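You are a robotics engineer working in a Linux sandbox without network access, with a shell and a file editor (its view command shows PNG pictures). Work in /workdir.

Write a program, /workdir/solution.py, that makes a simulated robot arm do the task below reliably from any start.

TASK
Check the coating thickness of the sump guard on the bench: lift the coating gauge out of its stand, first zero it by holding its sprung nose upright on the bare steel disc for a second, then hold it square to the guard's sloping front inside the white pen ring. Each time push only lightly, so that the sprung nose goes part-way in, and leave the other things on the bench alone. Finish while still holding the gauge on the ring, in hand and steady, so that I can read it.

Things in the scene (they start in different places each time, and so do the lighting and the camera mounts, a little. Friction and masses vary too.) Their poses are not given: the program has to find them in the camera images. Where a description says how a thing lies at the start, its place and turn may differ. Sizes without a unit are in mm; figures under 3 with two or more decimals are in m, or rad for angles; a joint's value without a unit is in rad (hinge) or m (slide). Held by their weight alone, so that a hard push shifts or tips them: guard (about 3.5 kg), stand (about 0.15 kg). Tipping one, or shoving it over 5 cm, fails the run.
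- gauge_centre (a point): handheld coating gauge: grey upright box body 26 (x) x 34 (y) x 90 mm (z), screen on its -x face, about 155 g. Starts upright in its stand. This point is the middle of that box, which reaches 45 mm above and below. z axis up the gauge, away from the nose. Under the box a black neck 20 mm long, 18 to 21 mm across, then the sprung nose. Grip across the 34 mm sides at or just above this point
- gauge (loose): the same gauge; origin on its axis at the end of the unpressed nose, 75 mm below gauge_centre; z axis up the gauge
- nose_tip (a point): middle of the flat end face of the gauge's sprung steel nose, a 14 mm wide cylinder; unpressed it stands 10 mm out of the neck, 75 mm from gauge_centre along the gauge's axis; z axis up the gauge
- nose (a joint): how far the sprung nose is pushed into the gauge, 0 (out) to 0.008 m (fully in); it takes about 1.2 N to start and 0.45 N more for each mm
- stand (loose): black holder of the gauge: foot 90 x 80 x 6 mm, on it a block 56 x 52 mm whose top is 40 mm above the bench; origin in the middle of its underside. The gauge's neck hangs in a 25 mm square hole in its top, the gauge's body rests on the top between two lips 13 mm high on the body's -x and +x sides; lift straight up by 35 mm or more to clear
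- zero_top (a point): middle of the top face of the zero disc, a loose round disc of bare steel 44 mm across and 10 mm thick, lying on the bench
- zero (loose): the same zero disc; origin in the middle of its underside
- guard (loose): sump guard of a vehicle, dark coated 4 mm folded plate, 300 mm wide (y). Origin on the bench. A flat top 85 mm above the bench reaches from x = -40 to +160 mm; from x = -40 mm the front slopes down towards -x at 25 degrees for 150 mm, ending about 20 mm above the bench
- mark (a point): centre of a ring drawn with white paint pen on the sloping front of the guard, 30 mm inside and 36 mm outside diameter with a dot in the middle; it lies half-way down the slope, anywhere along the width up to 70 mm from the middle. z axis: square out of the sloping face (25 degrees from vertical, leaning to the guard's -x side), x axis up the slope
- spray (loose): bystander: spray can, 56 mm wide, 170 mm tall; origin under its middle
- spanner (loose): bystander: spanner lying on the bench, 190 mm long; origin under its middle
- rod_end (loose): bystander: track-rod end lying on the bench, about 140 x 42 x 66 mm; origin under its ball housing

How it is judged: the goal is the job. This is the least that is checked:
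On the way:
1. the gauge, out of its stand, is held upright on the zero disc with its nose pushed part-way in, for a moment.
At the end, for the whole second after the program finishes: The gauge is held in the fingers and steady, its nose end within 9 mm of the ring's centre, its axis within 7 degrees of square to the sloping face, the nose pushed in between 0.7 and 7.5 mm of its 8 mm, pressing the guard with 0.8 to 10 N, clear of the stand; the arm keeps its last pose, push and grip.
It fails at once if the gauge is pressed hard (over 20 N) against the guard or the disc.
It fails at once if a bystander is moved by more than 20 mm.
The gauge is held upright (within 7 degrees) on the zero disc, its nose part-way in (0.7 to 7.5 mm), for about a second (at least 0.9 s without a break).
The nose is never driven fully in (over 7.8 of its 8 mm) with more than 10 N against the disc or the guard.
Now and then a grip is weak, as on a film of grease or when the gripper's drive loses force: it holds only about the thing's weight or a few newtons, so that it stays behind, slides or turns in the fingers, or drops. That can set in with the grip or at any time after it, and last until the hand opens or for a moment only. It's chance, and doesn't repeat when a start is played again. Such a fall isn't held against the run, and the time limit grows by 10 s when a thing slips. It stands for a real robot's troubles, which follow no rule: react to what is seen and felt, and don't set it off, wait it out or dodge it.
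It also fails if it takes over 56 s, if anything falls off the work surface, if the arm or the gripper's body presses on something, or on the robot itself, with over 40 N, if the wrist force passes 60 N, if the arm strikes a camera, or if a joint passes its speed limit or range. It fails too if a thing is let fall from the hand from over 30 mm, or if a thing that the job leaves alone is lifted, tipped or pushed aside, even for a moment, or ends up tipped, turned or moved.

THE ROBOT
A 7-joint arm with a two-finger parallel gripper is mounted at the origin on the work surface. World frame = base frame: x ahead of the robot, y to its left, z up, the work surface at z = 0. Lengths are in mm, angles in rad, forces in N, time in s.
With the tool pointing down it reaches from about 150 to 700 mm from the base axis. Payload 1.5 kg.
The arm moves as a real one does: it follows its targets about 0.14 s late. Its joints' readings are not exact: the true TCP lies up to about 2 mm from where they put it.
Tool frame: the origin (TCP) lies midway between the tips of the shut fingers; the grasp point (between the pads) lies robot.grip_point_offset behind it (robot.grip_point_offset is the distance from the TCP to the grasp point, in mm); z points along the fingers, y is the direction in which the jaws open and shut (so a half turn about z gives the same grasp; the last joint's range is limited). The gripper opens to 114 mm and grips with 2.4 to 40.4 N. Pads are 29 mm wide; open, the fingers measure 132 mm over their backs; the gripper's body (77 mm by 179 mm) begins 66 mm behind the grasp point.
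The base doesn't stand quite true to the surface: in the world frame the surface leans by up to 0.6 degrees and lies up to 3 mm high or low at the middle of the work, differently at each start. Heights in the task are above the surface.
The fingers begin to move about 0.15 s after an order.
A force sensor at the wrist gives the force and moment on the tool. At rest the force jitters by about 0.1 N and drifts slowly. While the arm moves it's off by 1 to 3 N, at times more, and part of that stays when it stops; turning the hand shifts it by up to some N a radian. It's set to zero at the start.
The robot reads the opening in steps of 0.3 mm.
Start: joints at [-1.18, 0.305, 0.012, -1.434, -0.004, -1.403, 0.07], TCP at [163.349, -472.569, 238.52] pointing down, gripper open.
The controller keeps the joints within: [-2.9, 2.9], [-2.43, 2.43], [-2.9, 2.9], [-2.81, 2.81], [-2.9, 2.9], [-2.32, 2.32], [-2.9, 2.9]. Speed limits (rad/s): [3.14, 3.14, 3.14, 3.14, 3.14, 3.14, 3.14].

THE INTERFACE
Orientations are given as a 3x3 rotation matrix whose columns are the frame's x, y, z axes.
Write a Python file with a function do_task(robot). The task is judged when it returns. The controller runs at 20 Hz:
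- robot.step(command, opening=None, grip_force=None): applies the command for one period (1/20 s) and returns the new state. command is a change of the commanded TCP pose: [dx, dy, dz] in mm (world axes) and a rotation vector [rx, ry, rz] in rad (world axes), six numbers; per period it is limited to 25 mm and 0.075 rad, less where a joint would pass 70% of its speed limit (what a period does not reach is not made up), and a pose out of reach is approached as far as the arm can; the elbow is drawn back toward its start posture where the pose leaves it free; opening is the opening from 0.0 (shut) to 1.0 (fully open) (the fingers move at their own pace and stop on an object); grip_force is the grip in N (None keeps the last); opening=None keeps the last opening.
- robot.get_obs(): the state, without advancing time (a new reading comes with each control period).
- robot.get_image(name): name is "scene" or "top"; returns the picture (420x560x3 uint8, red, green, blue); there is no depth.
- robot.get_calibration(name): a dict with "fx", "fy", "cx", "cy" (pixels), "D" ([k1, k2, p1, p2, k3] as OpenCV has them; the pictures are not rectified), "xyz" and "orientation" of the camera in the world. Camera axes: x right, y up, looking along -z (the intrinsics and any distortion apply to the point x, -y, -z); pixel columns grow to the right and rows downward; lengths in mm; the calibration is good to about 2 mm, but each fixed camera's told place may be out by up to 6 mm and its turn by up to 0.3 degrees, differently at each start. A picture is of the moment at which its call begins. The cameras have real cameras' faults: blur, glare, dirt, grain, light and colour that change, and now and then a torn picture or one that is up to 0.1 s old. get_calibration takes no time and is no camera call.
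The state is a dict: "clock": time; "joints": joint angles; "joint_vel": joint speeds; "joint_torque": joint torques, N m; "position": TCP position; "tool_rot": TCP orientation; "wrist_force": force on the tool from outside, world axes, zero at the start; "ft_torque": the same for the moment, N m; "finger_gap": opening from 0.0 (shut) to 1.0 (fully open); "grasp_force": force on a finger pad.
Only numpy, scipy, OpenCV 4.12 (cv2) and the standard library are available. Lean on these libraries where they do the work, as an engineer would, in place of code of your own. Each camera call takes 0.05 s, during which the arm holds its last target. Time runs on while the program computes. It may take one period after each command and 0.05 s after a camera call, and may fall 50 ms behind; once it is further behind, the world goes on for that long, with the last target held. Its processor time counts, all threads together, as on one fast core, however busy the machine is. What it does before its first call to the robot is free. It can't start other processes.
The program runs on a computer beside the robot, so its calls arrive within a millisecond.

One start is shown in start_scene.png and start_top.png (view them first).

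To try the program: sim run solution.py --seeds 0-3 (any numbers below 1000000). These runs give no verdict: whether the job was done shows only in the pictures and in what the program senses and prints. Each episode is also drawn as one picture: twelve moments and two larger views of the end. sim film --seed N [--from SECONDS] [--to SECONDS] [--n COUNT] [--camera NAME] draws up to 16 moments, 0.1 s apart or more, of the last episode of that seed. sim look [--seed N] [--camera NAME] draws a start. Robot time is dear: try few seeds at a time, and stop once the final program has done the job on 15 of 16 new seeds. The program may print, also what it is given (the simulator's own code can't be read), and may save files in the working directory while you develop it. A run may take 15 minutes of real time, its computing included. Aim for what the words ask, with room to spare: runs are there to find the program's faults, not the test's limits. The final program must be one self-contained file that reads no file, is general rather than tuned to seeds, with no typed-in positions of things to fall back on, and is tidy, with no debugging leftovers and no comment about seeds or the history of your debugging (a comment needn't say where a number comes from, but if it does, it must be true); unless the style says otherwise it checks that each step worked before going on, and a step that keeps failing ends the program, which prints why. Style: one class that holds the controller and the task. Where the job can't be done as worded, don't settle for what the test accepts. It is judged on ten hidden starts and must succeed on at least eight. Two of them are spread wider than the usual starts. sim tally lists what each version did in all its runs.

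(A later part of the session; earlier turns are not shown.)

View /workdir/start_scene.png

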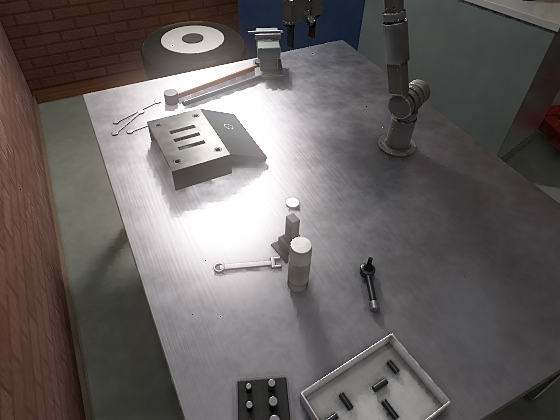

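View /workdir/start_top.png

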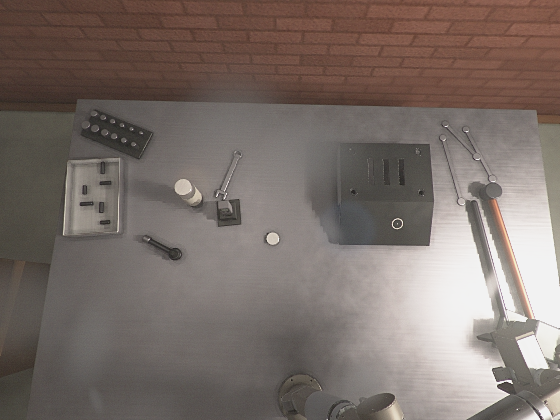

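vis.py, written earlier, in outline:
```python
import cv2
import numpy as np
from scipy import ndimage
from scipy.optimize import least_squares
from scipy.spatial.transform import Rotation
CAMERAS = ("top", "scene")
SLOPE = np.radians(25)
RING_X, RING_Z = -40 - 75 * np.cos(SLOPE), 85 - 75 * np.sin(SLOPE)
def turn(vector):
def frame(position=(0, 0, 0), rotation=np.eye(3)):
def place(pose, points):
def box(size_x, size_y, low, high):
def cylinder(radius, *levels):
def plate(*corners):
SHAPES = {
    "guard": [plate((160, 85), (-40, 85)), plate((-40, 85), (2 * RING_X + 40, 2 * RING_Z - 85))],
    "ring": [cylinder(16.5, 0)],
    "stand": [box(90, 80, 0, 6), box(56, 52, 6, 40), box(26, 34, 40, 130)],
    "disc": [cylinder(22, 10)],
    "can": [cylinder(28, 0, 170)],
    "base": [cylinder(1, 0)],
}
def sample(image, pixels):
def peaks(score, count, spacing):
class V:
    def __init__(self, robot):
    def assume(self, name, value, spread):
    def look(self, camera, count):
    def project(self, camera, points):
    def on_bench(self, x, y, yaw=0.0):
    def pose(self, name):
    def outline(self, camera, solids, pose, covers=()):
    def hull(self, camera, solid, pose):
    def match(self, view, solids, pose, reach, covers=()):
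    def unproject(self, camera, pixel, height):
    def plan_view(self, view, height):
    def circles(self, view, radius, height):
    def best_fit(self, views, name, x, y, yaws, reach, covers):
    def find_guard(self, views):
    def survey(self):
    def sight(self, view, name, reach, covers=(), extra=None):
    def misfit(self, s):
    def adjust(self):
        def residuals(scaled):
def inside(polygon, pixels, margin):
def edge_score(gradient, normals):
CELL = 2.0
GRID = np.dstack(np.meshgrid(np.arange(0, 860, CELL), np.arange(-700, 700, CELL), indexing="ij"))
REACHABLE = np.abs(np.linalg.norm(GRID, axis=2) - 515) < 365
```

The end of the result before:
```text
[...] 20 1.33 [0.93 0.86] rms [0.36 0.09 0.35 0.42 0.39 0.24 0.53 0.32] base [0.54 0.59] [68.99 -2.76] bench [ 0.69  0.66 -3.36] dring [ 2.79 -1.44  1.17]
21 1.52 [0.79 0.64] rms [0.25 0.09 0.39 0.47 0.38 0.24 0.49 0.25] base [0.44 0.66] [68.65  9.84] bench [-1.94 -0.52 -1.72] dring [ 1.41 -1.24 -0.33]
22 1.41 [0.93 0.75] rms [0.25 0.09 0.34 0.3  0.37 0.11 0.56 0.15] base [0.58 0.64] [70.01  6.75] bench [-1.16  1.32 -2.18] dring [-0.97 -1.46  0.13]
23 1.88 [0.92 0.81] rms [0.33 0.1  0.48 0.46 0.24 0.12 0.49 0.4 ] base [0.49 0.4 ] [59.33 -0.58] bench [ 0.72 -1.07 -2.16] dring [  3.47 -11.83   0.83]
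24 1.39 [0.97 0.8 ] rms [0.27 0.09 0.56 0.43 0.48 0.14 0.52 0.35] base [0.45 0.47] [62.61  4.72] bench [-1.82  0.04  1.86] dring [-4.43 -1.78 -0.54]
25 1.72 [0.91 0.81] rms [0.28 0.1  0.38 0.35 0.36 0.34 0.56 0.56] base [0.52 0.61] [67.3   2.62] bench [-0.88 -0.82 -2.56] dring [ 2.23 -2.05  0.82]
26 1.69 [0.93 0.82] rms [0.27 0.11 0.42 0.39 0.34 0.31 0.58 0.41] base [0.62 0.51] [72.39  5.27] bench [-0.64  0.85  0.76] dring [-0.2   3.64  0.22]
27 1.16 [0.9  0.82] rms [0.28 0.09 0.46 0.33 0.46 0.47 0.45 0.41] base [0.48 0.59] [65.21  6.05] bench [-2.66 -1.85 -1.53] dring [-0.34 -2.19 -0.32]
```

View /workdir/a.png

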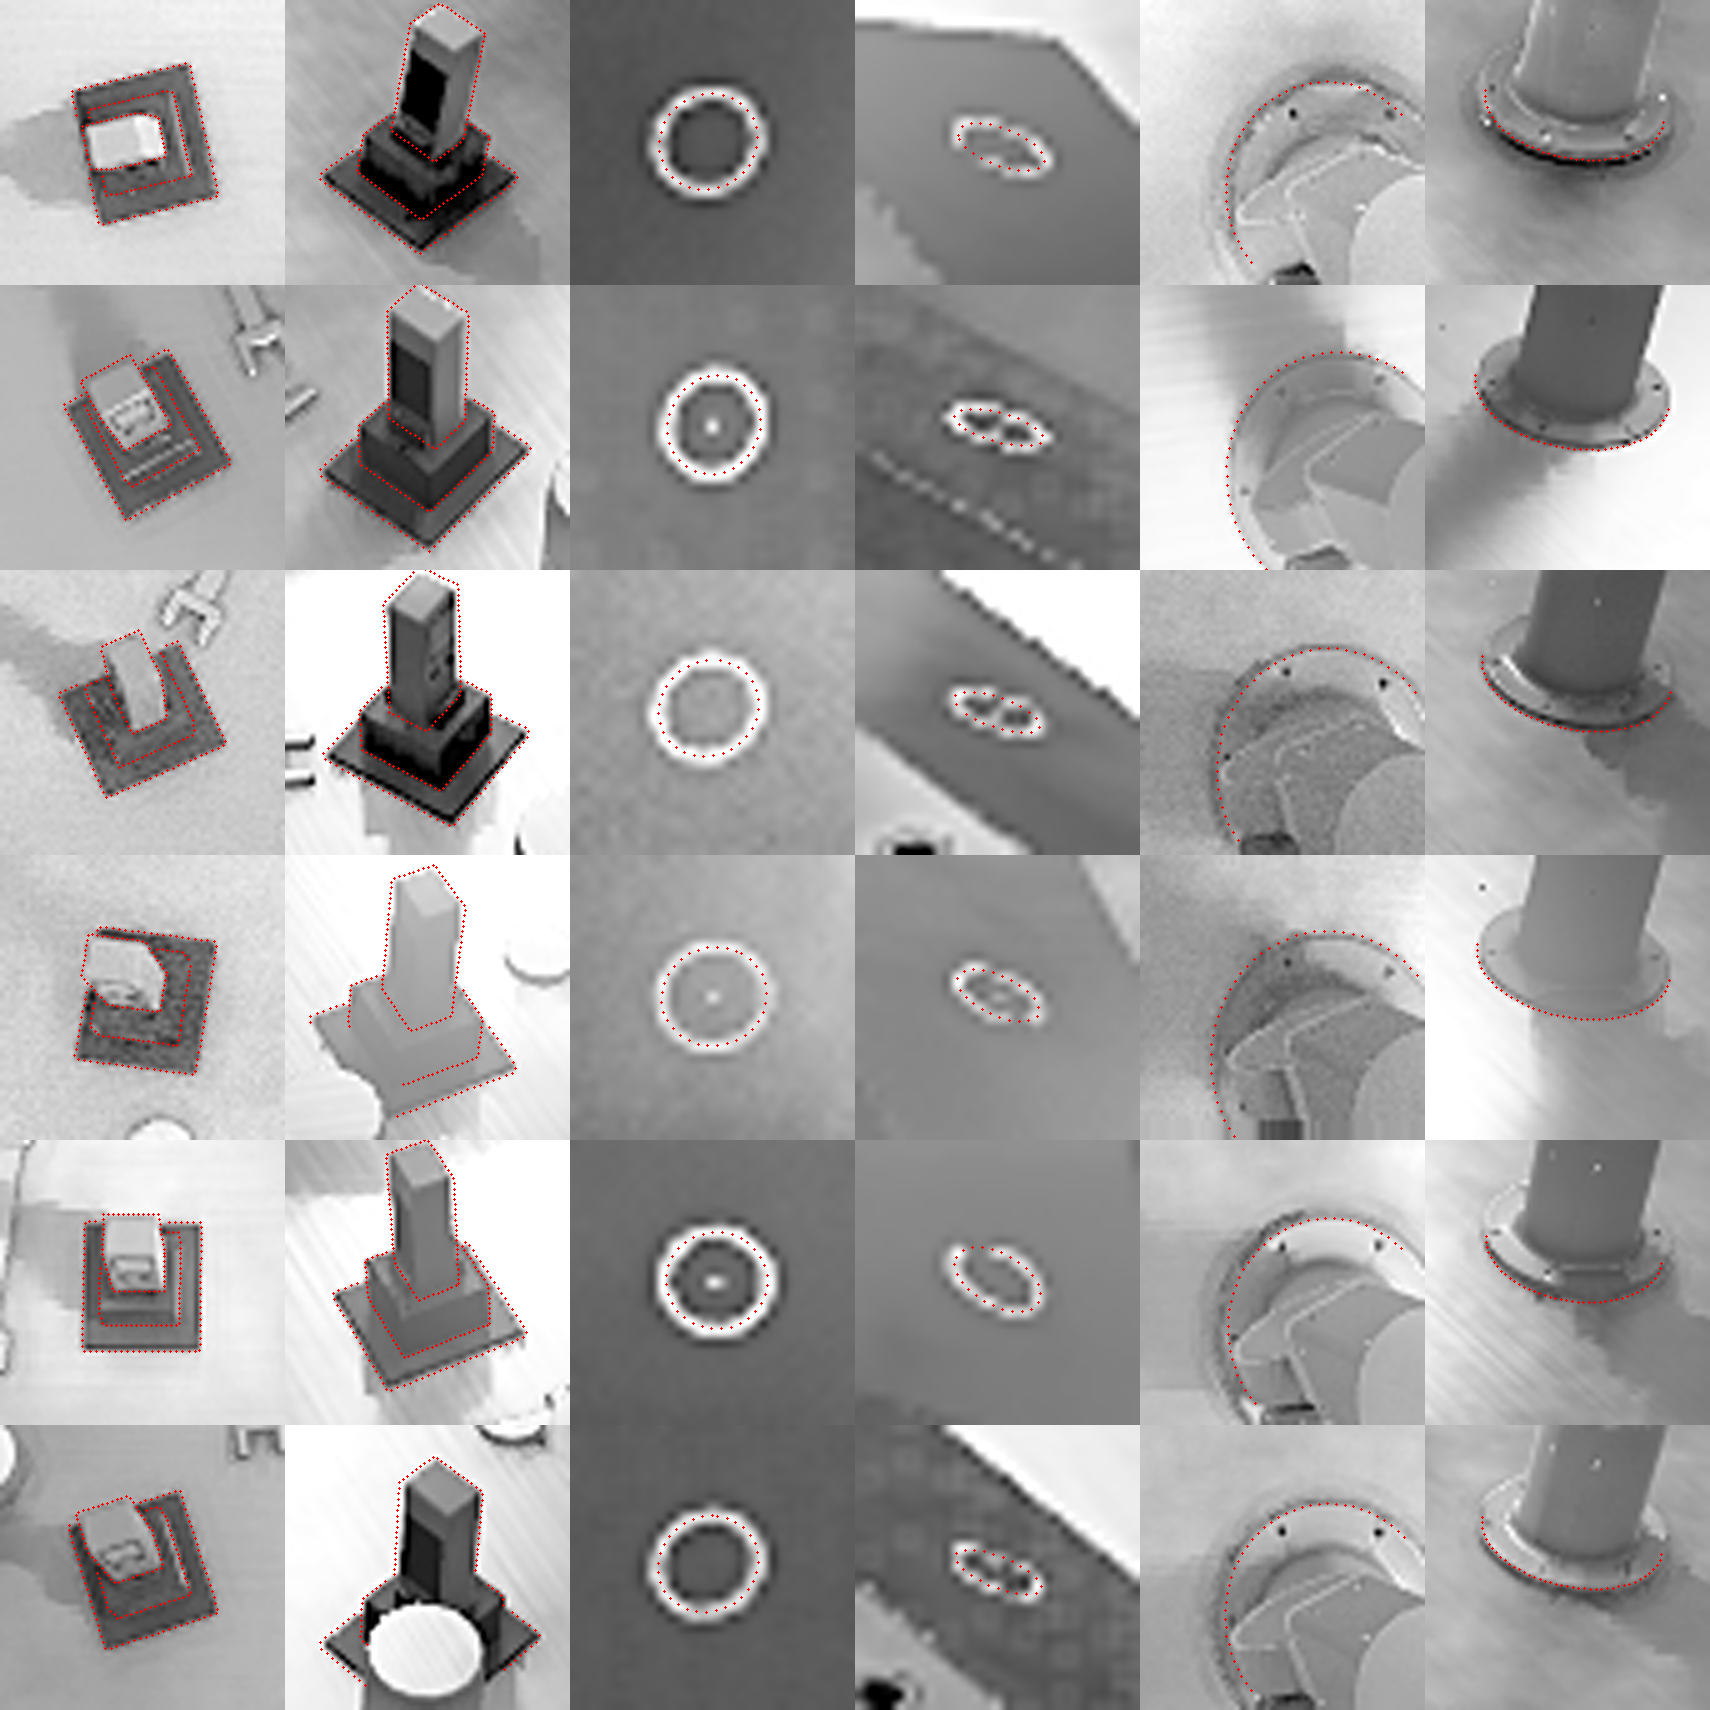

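```bash
cd /workdir; mkdir -p logs; cp vis.py exp.py; cat >> exp.py <<'E'

import pickle,time
DOWN=np.diag([1.,-1,-1])
def do_task(robot):
    np.set_printoptions(precision=2,suppress=True,linewidth=200)
    v=V(robot); v.survey()
    for reach in (3,0.5):
        for n in CAMERAS:
            for name in('guard','ring','stand','disc'): v.sight(v.views[n],name,reach,v.covers[n])
        v.adjust()
    print(robot.get_obs()['clock'],v.est)
    L=[];I=[];tag=['']; cmd=[None]
    def step(d=np.zeros(6),**k):
        o=robot.step(d,**k); L.append((tag[0],np.array(d),o)); return o
    def tool():
        o=robot.get_obs(); return frame(o['position'],o['tool_rot'])
    def wait(n,**k):
        for _ in range(n): step(**k)
    def move(T,speed=300,**k):
        for i in range(2):
            c=tool(); d=np.r_[T[:3,3]-c[:3,3],Rotation.from_matrix(T[:3,:3]@c[:3,:3].T).as_rotvec()]
            n=int(max(np.linalg.norm(d[:3])/speed*30,np.linalg.norm(d[3:])*30,6 if i==0 else 3))
            s=np.linspace(0,1,n+1); s=s*s*(3-2*s)
            for ds in np.diff(s): step(d*ds,**k)
            wait(6)
            print(tag[0],i,robot.get_obs()['clock'],tool()[:3,3]-T[:3,3],np.degrees(Rotation.from_matrix(T[:3,:3]@tool()[:3,:3].T).as_rotvec()),robot.get_obs()['wrist_force'])
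    def snap():
        I.append((tag[0],robot.get_obs(),{n:[robot.get_image(n) for _ in range(3)] for n in CAMERAS}))
    H=frame((0,0,75-11.5),DOWN)
    def at(P,h): return P@frame((0,0,h))@H
    def press(P):
        n=P[:3,2]; wait(6); f0=robot.get_obs()['wrist_force']@n
        k=0
        for i in range(80):
            o=step(np.r_[-n*0.4,0,0,0]); k+=1
            if o['wrist_force']@n-f0>3.6: break
        wait(25); snap()
    S=v.pose('stand'); tag[0]='over'
    move(at(S,150),opening=0.65); tag[0]='down'
    move(at(S,10),150); snap(); tag[0]='grip'
    wait(25,opening=0,grip_force=30); snap(); tag[0]='lift'
    move(at(S,110),120); snap()
    D=v.pose('disc'); D[:3,:3]=S[:3,:3]; tag[0]='todisc'
    move(at(D,110)); snap(); tag[0]='downdisc'; move(at(D,22),150); snap(); tag[0]='pressdisc'; press(D)
    tag[0]='up'; move(at(D,110),150)
    G=v.pose('ring'); tag[0]='toring'
    move(at(G,70)); snap(); tag[0]='downring'; move(at(G,12),150); snap(); tag[0]='pressring'; press(G)
    pickle.dump(dict(L=L,I=I,est=v.est,cal=v.calibration,views=v.views),open('logs/e%d.pk'%(time.time()*1000),'wb'))
E
sim run exp.py --seeds 0-1; ls pics logs
```

```text
seed 0: ran (31.57 s, 0.77 s of it while the program computed)
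  peaks (forces smoothed over 0.04 s; joint_speed as a share of its limit): {'wrist_N': 4.87, 'joint_speed': 0.38}
  printed:
    1.2667 {'top': array([-1.5 , -1.43, -0.59, -0.  ,  0.  ,  0.  ]), 'scene': array([ 1.54,  1.46,  0.69, -0.  , -0.  , -0.  ]), 'bench': array([-0.03, -0.  ,  0.  ]), 'guard': array([ 586.66, -125.83,   -0.44,   43.5 ]), 'can': array([688., 378.]), 'stand': array([506.36, 222.76,  -0.15]), 'disc': array([648.7 , 227.11])}
    over 0 5.4167 [-3.53 -1.22  0.26] [ 0.36 -0.12  0.28] [-1.66 -0.44 -0.19]
    over 1 5.8667 [-0.07  0.38 -0.07] [-0.03 -0.02 -0.03] [-1.46 -0.41 -0.13]
    down 0 7.5167 [-0.21  0.26  0.03] [-0.02  0.   -0.04] [-1.16 -0.51 -0.18]
    down 1 7.9667 [-0.51 -0.42 -0.57] [ 0.04 -0.07  0.02] [-1.36 -0.32 -0.16]
    lift 0 11.3167 [-0.18 -0.12 -0.18] [ 0.01 -0.03  0.  ] [-2.   -0.66 -2.36]
    lift 1 11.7667 [0.14 0.05 0.67] [-0.03  0.06  0.  ] [-1.71 -0.5  -2.18]
    todisc 0 13.0667 [ 0.2  -1.02  0.71] [-0.    0.08  0.12] [-1.07 -0.31 -1.7 ]
    todisc 1 13.5167 [-0.42  1.64 -1.26] [ 0.04 -0.13 -0.18] [-2.1  -0.26 -1.72]
    downdisc 0 14.9667 [ 0.83 -1.63  0.43] [0.   0.04 0.13] [-1.49 -0.49 -1.73]
    downdisc 1 15.4167 [-0.46  0.66 -0.25] [ 0.01 -0.03 -0.05] [-1.68 -0.72 -1.79]
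    up 0 21.1167 [-0.26  0.04 -0.84] [ 0.02 -0.07 -0.01] [-1.58 -0.2  -2.07]
    up 1 21.5667 [ 0.22 -0.06  0.78] [-0.02  0.06  0.  ] [-1.46  0.09 -1.98]
    toring 0 23.4167 [0.55 2.9  0.95] [-0.09  0.05 -0.25] [-0.76  0.73 -2.69]
    toring 1 23.8667 [-0.53 -2.61 -0.95] [ 0.1  -0.06  0.23] [-1.17 -0.2  -2.49]
    downring 0 25.0167 [ 0.13 -0.28  0.88] [-0.03  0.09  0.03] [-1.06 -0.3  -2.43]
    downring 1 25.4667 [-0.06  0.67 -0.7 ] [ 0.02 -0.06 -0.08] [-0.95 -0.07 -2.47]
seed 1: ran (32.31 s, 0.76 s of it while the program computed)
  peaks (forces smoothed over 0.04 s; joint_speed as a share of its limit): {'wrist_N': 2.76, 'joint_speed': 0.37}
  printed:
    1.2583 {'top': array([ 1.29, -1.51,  1.49, -0.  , -0.  ,  0.  ]), 'scene': array([-1.31,  1.54,  2.46, -0.  ,  0.  , -0.  ]), 'bench': array([-1.42,  0.  ,  0.  ]), 'guard': array([ 642.54, -137.95,    0.4 ,  -27.49]), 'can': array([622., 426.]), 'stand': array([638.82, 260.83,   0.4 ]), 'disc': array([447.04, 181.25])}
    over 0 5.9083 [-1.7  -1.43  2.5 ] [ 0.29  0.28 -0.03] [-0.1   1.74 -0.07]
    over 1 6.3583 [ 0.78  0.01 -0.55] [-0.08  0.02  0.03] [-0.25  1.82 -0.14]
    down 0 8.0083 [-0.49  0.09  0.25] [ 0.02 -0.06 -0.03] [0.42 1.45 0.34]
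    down 1 8.4583 [-1.09 -0.49 -1.25] [ 0.08 -0.16 -0.01] [0.06 1.51 0.16]
    lift 0 11.8583 [-0.42  1.07 -0.09] [-0.09 -0.04 -0.1 ] [ 0.03  1.21 -2.12]
    lift 1 12.3083 [ 0.06 -0.13  0.62] [0.01 0.05 0.03] [ 0.3   1.47 -2.03]
    todisc 0 13.9083 [0.79 0.3  0.02] [ 0.01 -0.02  0.  ] [ 0.23  1.66 -2.4 ]
    todisc 1 14.3583 [-0.74 -0.36 -0.7 ] [ 0.02 -0.04  0.  ] [ 0.19  1.75 -2.  ]
    downdisc 0 15.8083 [0.21 0.09 0.5 ] [-0.02  0.05 -0.  ] [ 0.06  1.76 -2.2 ]
    downdisc 1 16.2583 [-0.14 -0.05 -0.5 ] [ 0.02 -0.04  0.  ] [-0.21  1.43 -1.84]
    up 0 21.8583 [-0.48 -0.01 -0.62] [ 0.03 -0.09 -0.01] [ 0.19  1.81 -1.84]
    up 1 22.3083 [ 0.34 -0.07  0.61] [-0.02  0.06  0.02] [ 0.27  1.5  -2.17]
    toring 0 24.6583 [-1.55  0.14  0.35] [ 0.05 -0.08 -0.15] [-0.04  1.63 -1.98]
    toring 1 25.1083 [ 2.18 -0.26 -0.34] [-0.03  0.1   0.09] [ 0.23  1.48 -1.58]
    downring 0 26.2583 [0.02 2.53 0.87] [-0.02  0.07 -0.2 ] [ 0.08  1.66 -1.84]
    downring 1 26.7083 [-2.01 -4.13 -0.75] [ 0.04 -0.09  0.45] [-0.42  1.05 -1.33]
seed 0 drawn, picture: /workdir/pics/film_30_0.png
seed 1 drawn, picture: /workdir/pics/film_30_1.png
2 run
logs:
e1799215988899.pk
e1799215996417.pk

pics:
film_30_0.png
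film_30_1.png
look_1.png
```

View /workdir/pics/film_30_0.png

```bash
cd /workdir; python3 -c "import matplotlib" ; cat > p.py <<'E'
import pickle,glob,numpy as np,cv2
from vis import *
np.set_printoptions(precision=2,suppress=True,linewidth=200)
rows=[]
for f in sorted(glob.glob('logs/e*')):
    d=pickle.load(open(f,'rb'))
    for t in('grip','pressdisc','pressring'):
        L=[l for l in d['L'] if l[0]==t]; o0=L[0][2]; print(t); c=np.zeros(3)
        for i,(_,cmd,o) in enumerate(L):
            c=c+cmd[:3]
            if i%2==0: print(i,'%.1f'%(c@o0['tool_rot'][:,2]),(o['position']-o0['position'])@o0['tool_rot'],(o['wrist_force']-o0['wrist_force'])@o0['tool_rot'],*(['%.1f %.1f'%(o['finger_gap']*114,o['grasp_force'])] if t=='grip' else []))
    class R:
        def get_calibration(s,n): return d['cal'][n]
    v=V(R()); v.est=d['est']
    for n in CAMERAS[::-1]:
      row=[]
      for t,o,ims in d['I'][1:]:
        T=frame(o['position'],o['tool_rot'])@frame((0,0,63.5),np.diag([1,-1,-1]))
        c=np.round(v.project(n,place(T,(0,0,50)))); h=26
        im=cv2.getRectSubPix(np.float32(np.mean(ims[n],0)),(2*h+1,2*h+1),tuple(c)); z=250/(2*h+1)
        im=cv2.resize((255*(im/im.max())**.7).astype('uint8'),(250,250),interpolation=cv2.INTER_CUBIC)
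        for p in v.outline(n,[cylinder(7,0,10),cylinder(10,10,30),box(26,34,30,120)],T)[1][::2]: cv2.circle(im,tuple(np.round((p-c+h+.5)*z-.5).astype(int)),1,(255,0,0),-1)
        row.append(im)
      rows.append(np.hstack(row))
cv2.imwrite('a.png',np.vstack(rows)[...,::-1])
E
python3 p.py
```

View /workdir/a.png

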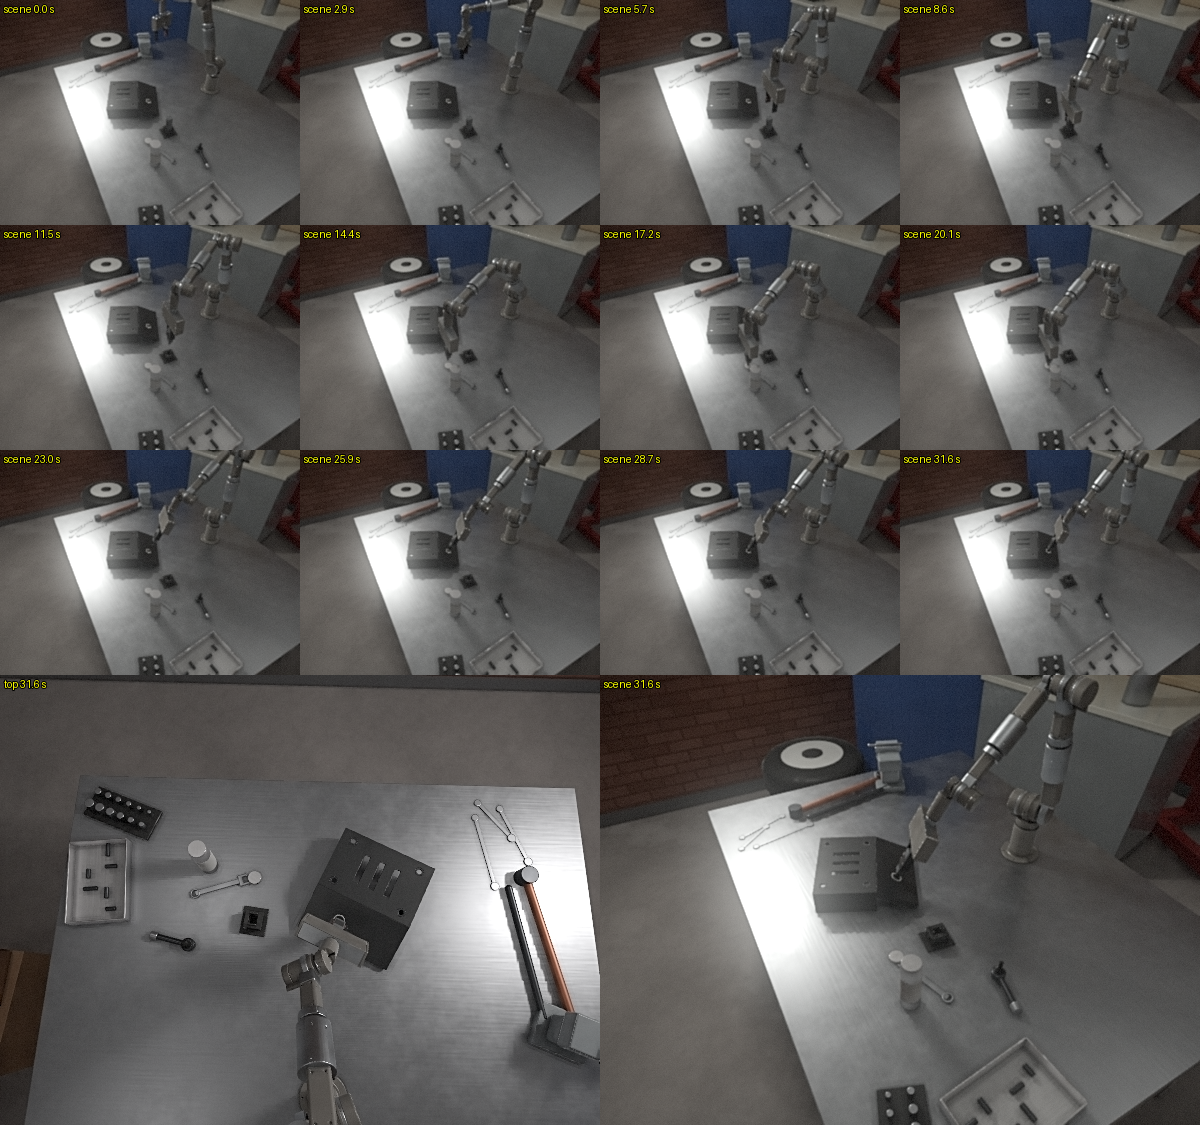

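```text
grip
0 0.0 [0. 0. 0.] [0. 0. 0.] 74.0 0.0
2 0.0 [ 0.08  0.01 -0.05] [-0.04  0.09 -0.01] 74.0 0.0
4 0.0 [ 0.08 -0.03 -0.05] [-0.07  0.11  0.07] 67.2 0.0
6 0.0 [ 0.08 -0.05 -0.07] [-0.06  0.25 -0.  ] 56.4 0.0
8 0.0 [ 0.08 -0.06 -0.08] [-0.01  0.13 -0.03] 45.0 0.0
10 0.0 [ 0.14 -0.45 -0.09] [-0.08 -1.88  0.6 ] 33.9 1.9
12 0.0 [ 0.12 -0.36 -0.1 ] [-0.06 -0.16  0.27] 33.9 30.0
14 0.0 [ 0.12 -0.34 -0.09] [-0.03 -0.23  0.23] 33.9 30.0
16 0.0 [ 0.11 -0.34 -0.09] [-0.07 -0.17  0.35] 33.9 30.0
18 0.0 [ 0.11 -0.36 -0.1 ] [-0.1  -0.18  0.22] 33.9 30.0
20 0.0 [ 0.11 -0.34 -0.08] [-0.11 -0.3   0.3 ] 33.9 30.0
22 0.0 [ 0.13 -0.34 -0.09] [-0.11 -0.36  0.29] 33.9 30.0
24 0.0 [ 0.12 -0.36 -0.09] [-0.16 -0.33  0.28] 33.9 30.0
pressdisc
0 0.0 [0. 0. 0.] [0. 0. 0.]
2 0.0 [-0.02 -0.05  0.  ] [-0.17 -0.23  0.09]
4 0.0 [ 0.11  0.21 -0.04] [-0.07 -0.34  0.15]
6 0.4 [ 0.13  0.26 -0.03] [-0.08 -0.28  0.15]
8 1.2 [0.19 0.28 0.13] [-0.15 -0.28  0.08]
10 2.0 [0.11 0.24 0.88] [-0.18 -0.11 -0.22]
12 2.8 [0.01 0.1  1.74] [-0.54  0.06 -0.26]
14 3.6 [0.01 0.1  2.55] [-0.3  -0.19 -0.13]
16 4.4 [0.03 0.11 3.33] [-0.07 -0.46 -0.03]
18 5.2 [0.04 0.12 4.11] [-0.3  -0.52 -0.06]
20 6.0 [0.06 0.14 4.9 ] [-0.41 -0.33  0.16]
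22 6.8 [0.06 0.14 5.71] [-0.01 -0.29 -0.03]
24 7.6 [0.07 0.15 6.5 ] [-0.21  0.17  0.07]
26 8.4 [0.08 0.17 7.3 ] [-0.04 -0.03 -0.27]
28 9.2 [0.07 0.15 8.09] [-0.23 -0.21 -0.35]
30 10.0 [0.07 0.16 8.9 ] [-0.17 -0.04 -0.06]
32 10.8 [0.08 0.14 9.7 ] [-0.12  0.06  0.06]
34 11.6 [ 0.06  0.14 10.5 ] [-0.15  0.45  0.11]
36 12.4 [ 0.07  0.15 10.85] [-0.47  0.27 -0.75]
38 13.2 [ 0.06  0.15 11.34] [-0.79  0.29 -1.34]
40 14.0 [ 0.06  0.16 12.2 ] [-0.87 -0.19 -1.73]
42 14.8 [ 0.07  0.14 13.04] [-0.6  -0.46 -2.25]
44 15.6 [ 0.07  0.15 13.86] [-0.4  -0.47 -2.96]
46 16.4 [ 0.09  0.16 14.68] [-0.3  -0.74 -3.48]
48 17.2 [ 0.08  0.16 15.49] [-0.21 -0.55 -3.41]
50 17.6 [ 0.07  0.13 16.3 ] [-0.5  -0.29 -3.67]
52 17.6 [ 0.07  0.15 16.85] [-0.38  0.02 -4.15]
54 17.6 [ 0.08  0.15 17.05] [-0.26 -0.04 -4.18]
56 17.6 [ 0.08  0.15 17.19] [-0.34 -0.17 -4.51]
58 17.6 [ 0.08  0.15 17.29] [-0.43 -0.14 -4.34]
60 17.6 [ 0.07  0.15 17.38] [-0.47 -0.17 -4.36]
62 17.6 [ 0.08  0.15 17.42] [-0.34 -0.2  -4.43]
64 17.6 [ 0.08  0.15 17.46] [-0.41 -0.2  -4.41]
66 17.6 [ 0.09  0.15 17.48] [-0.3  -0.07 -4.4 ]
68 17.6 [ 0.09  0.14 17.48] [-0.17 -0.2  -4.44]
70 17.6 [ 0.08  0.14 17.5 ] [-0.28 -0.17 -4.42]
72 17.6 [ 0.1   0.15 17.5 ] [-0.36 -0.11 -4.41]
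74 17.6 [ 0.08  0.13 17.51] [-0.37 -0.13 -4.46]
pressring
0 0.0 [0. 0. 0.] [0. 0. 0.]
2 0.0 [0.1  0.13 0.01] [ 0.08 -0.26  0.15]
4 0.0 [0.16 0.26 0.04] [ 0.28 -0.18 -0.09]
6 0.4 [0.05 0.47 0.11] [ 0.35 -0.09  0.01]
8 1.2 [0.05 0.56 0.43] [-0.03 -0.03  0.25]
10 2.0 [0.06 0.55 1.1 ] [0.04 0.1  0.39]
12 2.8 [0.05 0.47 1.88] [0.09 0.23 0.32]
14 3.6 [0.05 0.36 2.66] [-0.1  -0.06  0.17]
16 4.4 [0.02 0.23 3.45] [-0.21  0.17  0.36]
18 5.2 [-0.    0.1   4.24] [-0.12  0.1   0.43]
20 6.0 [-0.05 -0.06  5.03] [0.1  0.22 0.31]
22 6.8 [-0.09 -0.25  5.81] [-0.03  0.04  0.49]
24 7.6 [-0.16 -0.42  6.61] [ 0.24 -0.    0.31]
26 8.4 [-0.22 -0.62  7.4 ] [ 0.12 -0.39  0.77]
28 9.2 [-0.19 -0.62  8.19] [-0.01 -0.41  0.43]
30 10.0 [-0.14 -0.29  9.02] [ 0.12 -0.48  0.83]
32 10.8 [-0.06 -0.11  9.83] [ 0.28 -0.38  0.33]
34 11.6 [-0.02 -0.01 10.62] [ 0.26 -0.61  0.15]
36 12.4 [ 0.01  0.04 11.42] [-0.06 -0.47  0.1 ]
38 13.2 [ 0.01  0.07 12.22] [-0.12 -0.36  0.43]
40 14.0 [ 0.03  0.09 13.03] [-0.06 -0.13  0.26]
42 14.8 [ 0.05  0.08 13.68] [-0.37 -0.07 -1.33]
44 15.6 [ 0.13  0.04 14.44] [-0.44 -0.09 -1.74]
46 16.4 [ 0.12  0.05 15.24] [-0.43 -0.02 -2.24]
48 17.2 [ 0.12  0.03 16.04] [-0.72 -0.01 -2.42]
50 18.0 [ 0.14  0.03 16.87] [-0.66 -0.15 -2.81]
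52 18.8 [ 0.13  0.04 17.69] [-0.56 -0.09 -3.39]
54 19.6 [ 0.13  0.04 18.49] [-0.4   0.21 -3.34]
56 20.4 [ 0.14  0.03 19.29] [-0.44 -0.27 -3.55]
58 21.2 [ 0.14  0.03 20.1 ] [-0.42 -0.66 -4.  ]
60 21.2 [ 0.15  0.06 20.81] [-0.86 -0.46 -4.25]
62 21.2 [ 0.16  0.07 21.13] [-1.02 -0.67 -4.6 ]
64 21.2 [ 0.19  0.1  21.24] [-1.06 -1.18 -5.65]
66 21.2 [ 0.28  0.18 21.24] [-0.92 -1.06 -5.47]
68 21.2 [ 0.25  0.18 21.25] [-0.82 -1.02 -5.36]
70 21.2 [ 0.25  0.18 21.25] [-0.6  -1.03 -5.67]
72 21.2 [ 0.23  0.17 21.26] [-0.32 -1.   -5.72]
74 21.2 [ 0.2   0.16 21.26] [-0.3  -1.03 -5.85]
76 21.2 [ 0.18  0.17 21.27] [-0.19 -0.9  -5.88]
78 21.2 [ 0.16  0.17 21.28] [ 0.11 -0.84 -5.94]
80 21.2 [ 0.15  0.17 21.29] [ 0.28 -1.08 -6.11]
82 21.2 [ 0.11  0.16 21.3 ] [ 0.62 -1.08 -6.07]
grip
0 0.0 [0. 0. 0.] [0. 0. 0.] 74.0 0.0
2 0.0 [ 0.08  0.03 -0.06] [-0.25  0.08  0.05] 74.0 0.0
4 0.0 [ 0.13  0.03 -0.09] [-0.22  0.02  0.05] 67.2 0.0
6 0.0 [ 0.15  0.   -0.12] [-0.17  0.19  0.04] 56.4 0.0
8 0.0 [ 0.17 -0.01 -0.12] [-0.23  0.11 -0.04] 45.0 0.0
10 0.0 [ 0.21  0.92 -0.23] [ 0.01  0.3  -0.14] 33.9 0.9
12 0.0 [ 0.19  1.08 -0.18] [-0.14 -0.54 -0.02] 33.9 30.0
14 0.0 [ 0.18  1.   -0.21] [-0.09  0.47  0.07] 33.9 30.0
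16 0.0 [ 0.19  1.02 -0.2 ] [-0.07  0.18 -0.15] 33.9 30.0
18 0.0 [ 0.2   1.03 -0.2 ] [ 0.02  0.08 -0.22] 33.9 30.0
20 0.0 [ 0.19  1.01 -0.2 ] [-0.15  0.38 -0.29] 33.9 30.0
22 0.0 [ 0.2   1.03 -0.19] [-0.27  0.18 -0.25] 33.9 30.0
24 0.0 [ 0.2   0.99 -0.21] [-0.21  0.42 -0.13] 33.9 30.0
pressdisc
0 0.0 [0. 0. 0.] [0. 0. 0.]
2 0.0 [-0.03  0.02  0.02] [0.   0.   0.05]
4 0.0 [-0.08  0.02  0.05] [-0.05 -0.04 -0.06]
6 0.4 [-0.15  0.02  0.1 ] [-0.02  0.09  0.08]
8 1.2 [-0.06  0.03  0.33] [-0.08  0.12 -0.09]
10 2.0 [ 0.28 -0.01  0.86] [ 0.22 -0.01 -0.09]
12 2.8 [ 0.16 -0.01  1.68] [ 0.33 -0.51  0.11]
14 3.6 [0.11 0.   2.51] [0.49 0.07 0.23]
16 4.4 [ 0.09 -0.01  3.32] [0.34 0.12 0.28]
18 5.2 [ 0.06 -0.01  4.14] [0.54 0.18 0.33]
20 6.0 [0.06 0.01 4.94] [ 0.34 -0.16  0.04]
22 6.8 [ 0.06 -0.    5.74] [ 0.63 -0.29  0.4 ]
24 7.6 [0.04 0.01 6.54] [ 0.55 -0.29 -0.1 ]
26 8.4 [0.06 0.   7.33] [ 0.68 -0.19 -0.01]
28 9.2 [ 0.06 -0.    8.13] [ 0.35 -0.24  0.1 ]
30 10.0 [0.05 0.01 8.94] [ 0.63 -0.01  0.01]
32 10.8 [0.05 0.   9.74] [ 0.42  0.24 -0.04]
34 11.6 [ 0.05  0.01 10.34] [ 0.3   0.31 -1.55]
36 12.4 [ 0.2   0.06 10.96] [ 0.24  0.3  -1.85]
38 13.2 [ 0.19  0.04 11.76] [-0.19 -0.08 -2.06]
40 14.0 [ 0.19  0.06 12.58] [ 0.16 -0.09 -2.29]
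42 14.8 [ 0.18  0.06 13.4 ] [ 0.03  0.39 -2.72]
44 15.6 [ 0.18  0.05 14.22] [ 0.16  0.18 -2.9 ]
46 16.4 [ 0.19  0.07 15.03] [-0.05  0.49 -3.39]
48 16.8 [ 0.18  0.06 15.84] [-0.21  0.42 -3.84]
50 16.8 [ 0.17  0.05 16.34] [-0.3   0.47 -3.86]
52 16.8 [ 0.17  0.06 16.51] [-0.24  0.37 -4.07]
54 16.8 [ 0.17  0.07 16.59] [-0.04  0.55 -4.15]
56 16.8 [ 0.17  0.06 16.64] [ 0.01  0.46 -4.13]
58 16.8 [ 0.17  0.05 16.67] [ 0.03  0.53 -4.19]
60 16.8 [ 0.17  0.05 16.71] [-0.04  0.52 -4.18]
62 16.8 [ 0.17  0.05 16.72] [-0.05  0.54 -4.2 ]
64 16.8 [ 0.17  0.05 16.75] [-0.03  0.66 -4.22]
66 16.8 [ 0.16  0.04 16.76] [ 0.04  0.65 -4.1 ]
68 16.8 [ 0.16  0.05 16.78] [ 0.12  0.52 -4.13]
70 16.8 [ 0.16  0.05 16.79] [ 0.13  0.58 -4.14]
72 16.8 [ 0.15  0.06 16.81] [ 0.12  0.61 -4.15]
pressring
0 0.0 [0. 0. 0.] [0. 0. 0.]
2 0.0 [ 0.07 -0.31  0.26] [0.01 0.45 0.06]
4 0.0 [ 0.21 -0.72  0.63] [-0.27  0.32  0.12]
6 0.4 [ 0.1  -0.78  0.89] [-0.27  0.21  0.15]
8 1.2 [ 0.06 -0.75  1.2 ] [-0.44  0.16  0.26]
10 2.0 [ 0.2  -0.71  1.6 ] [-0.21  0.24  0.22]
12 2.8 [ 0.36 -0.63  2.  ] [-0.38  0.24  0.08]
14 3.6 [ 0.55 -0.56  2.4 ] [-0.19  0.1  -0.18]
16 4.4 [ 0.76 -0.48  2.79] [ 0.05 -0.04 -0.04]
18 5.2 [ 0.97 -0.41  3.19] [ 0.08 -0.16 -0.08]
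20 6.0 [ 1.21 -0.34  3.57] [0.04 0.04 0.07]
22 6.8 [ 1.36 -0.25  4.2 ] [ 0.15 -0.    0.1 ]
24 7.6 [ 1.07 -0.38  5.41] [-0.08  0.27  0.06]
26 8.4 [ 0.84 -0.45  6.61] [0.22 0.54 0.17]
28 9.2 [ 0.68 -0.48  7.69] [-0.08  0.46 -0.12]
30 10.0 [ 0.61 -0.51  8.67] [-0.2   0.43 -0.03]
32 10.8 [ 0.54 -0.5   9.55] [-0.17  0.27  0.15]
34 11.6 [ 0.52 -0.52 10.39] [-0.15  0.17  0.17]
36 12.4 [ 0.49 -0.5  10.98] [-0.06 -0.24 -1.49]
38 13.2 [ 0.54 -0.31 11.62] [-0.02 -0.09 -1.34]
40 14.0 [ 0.52 -0.3  12.42] [ 0.1  -0.29 -1.63]
42 14.8 [ 0.52 -0.31 13.24] [ 0.18 -0.61 -1.95]
44 15.6 [ 0.51 -0.3  14.05] [-0.12 -0.56 -2.55]
46 16.4 [ 0.48 -0.3  14.83] [-0.06 -0.44 -3.19]
48 17.2 [ 0.46 -0.3  15.64] [ 0.07 -0.53 -3.57]
50 17.2 [ 0.46 -0.29 16.36] [ 0.52 -0.61 -3.77]
52 17.2 [ 0.45 -0.28 16.63] [ 0.38 -0.6  -3.96]
54 17.2 [ 0.44 -0.29 16.75] [ 0.15 -0.61 -4.03]
56 17.2 [ 0.44 -0.28 16.86] [ 0.38 -0.58 -4.15]
58 17.2 [ 0.44 -0.29 16.96] [ 0.35 -0.58 -4.06]
60 17.2 [ 0.43 -0.28 17.04] [ 0.35 -0.5  -4.31]
62 17.2 [ 0.41 -0.28 17.12] [ 0.26 -0.56 -4.29]
64 17.2 [ 0.41 -0.28 17.2 ] [ 0.37 -0.55 -4.29]
66 17.2 [ 0.4  -0.29 17.27] [ 0.55 -0.58 -4.22]
68 17.2 [ 0.4  -0.27 17.32] [ 0.69 -0.54 -4.19]
70 17.2 [ 0.4  -0.27 17.39] [ 0.82 -0.5  -4.26]
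72 17.2 [ 0.38 -0.26 17.45] [ 0.87 -0.4  -4.23]
Traceback (most recent call last):
  File "<string>", line 1, in <module>
    import matplotlib
ModuleNotFoundError: No module named 'matplotlib'
```

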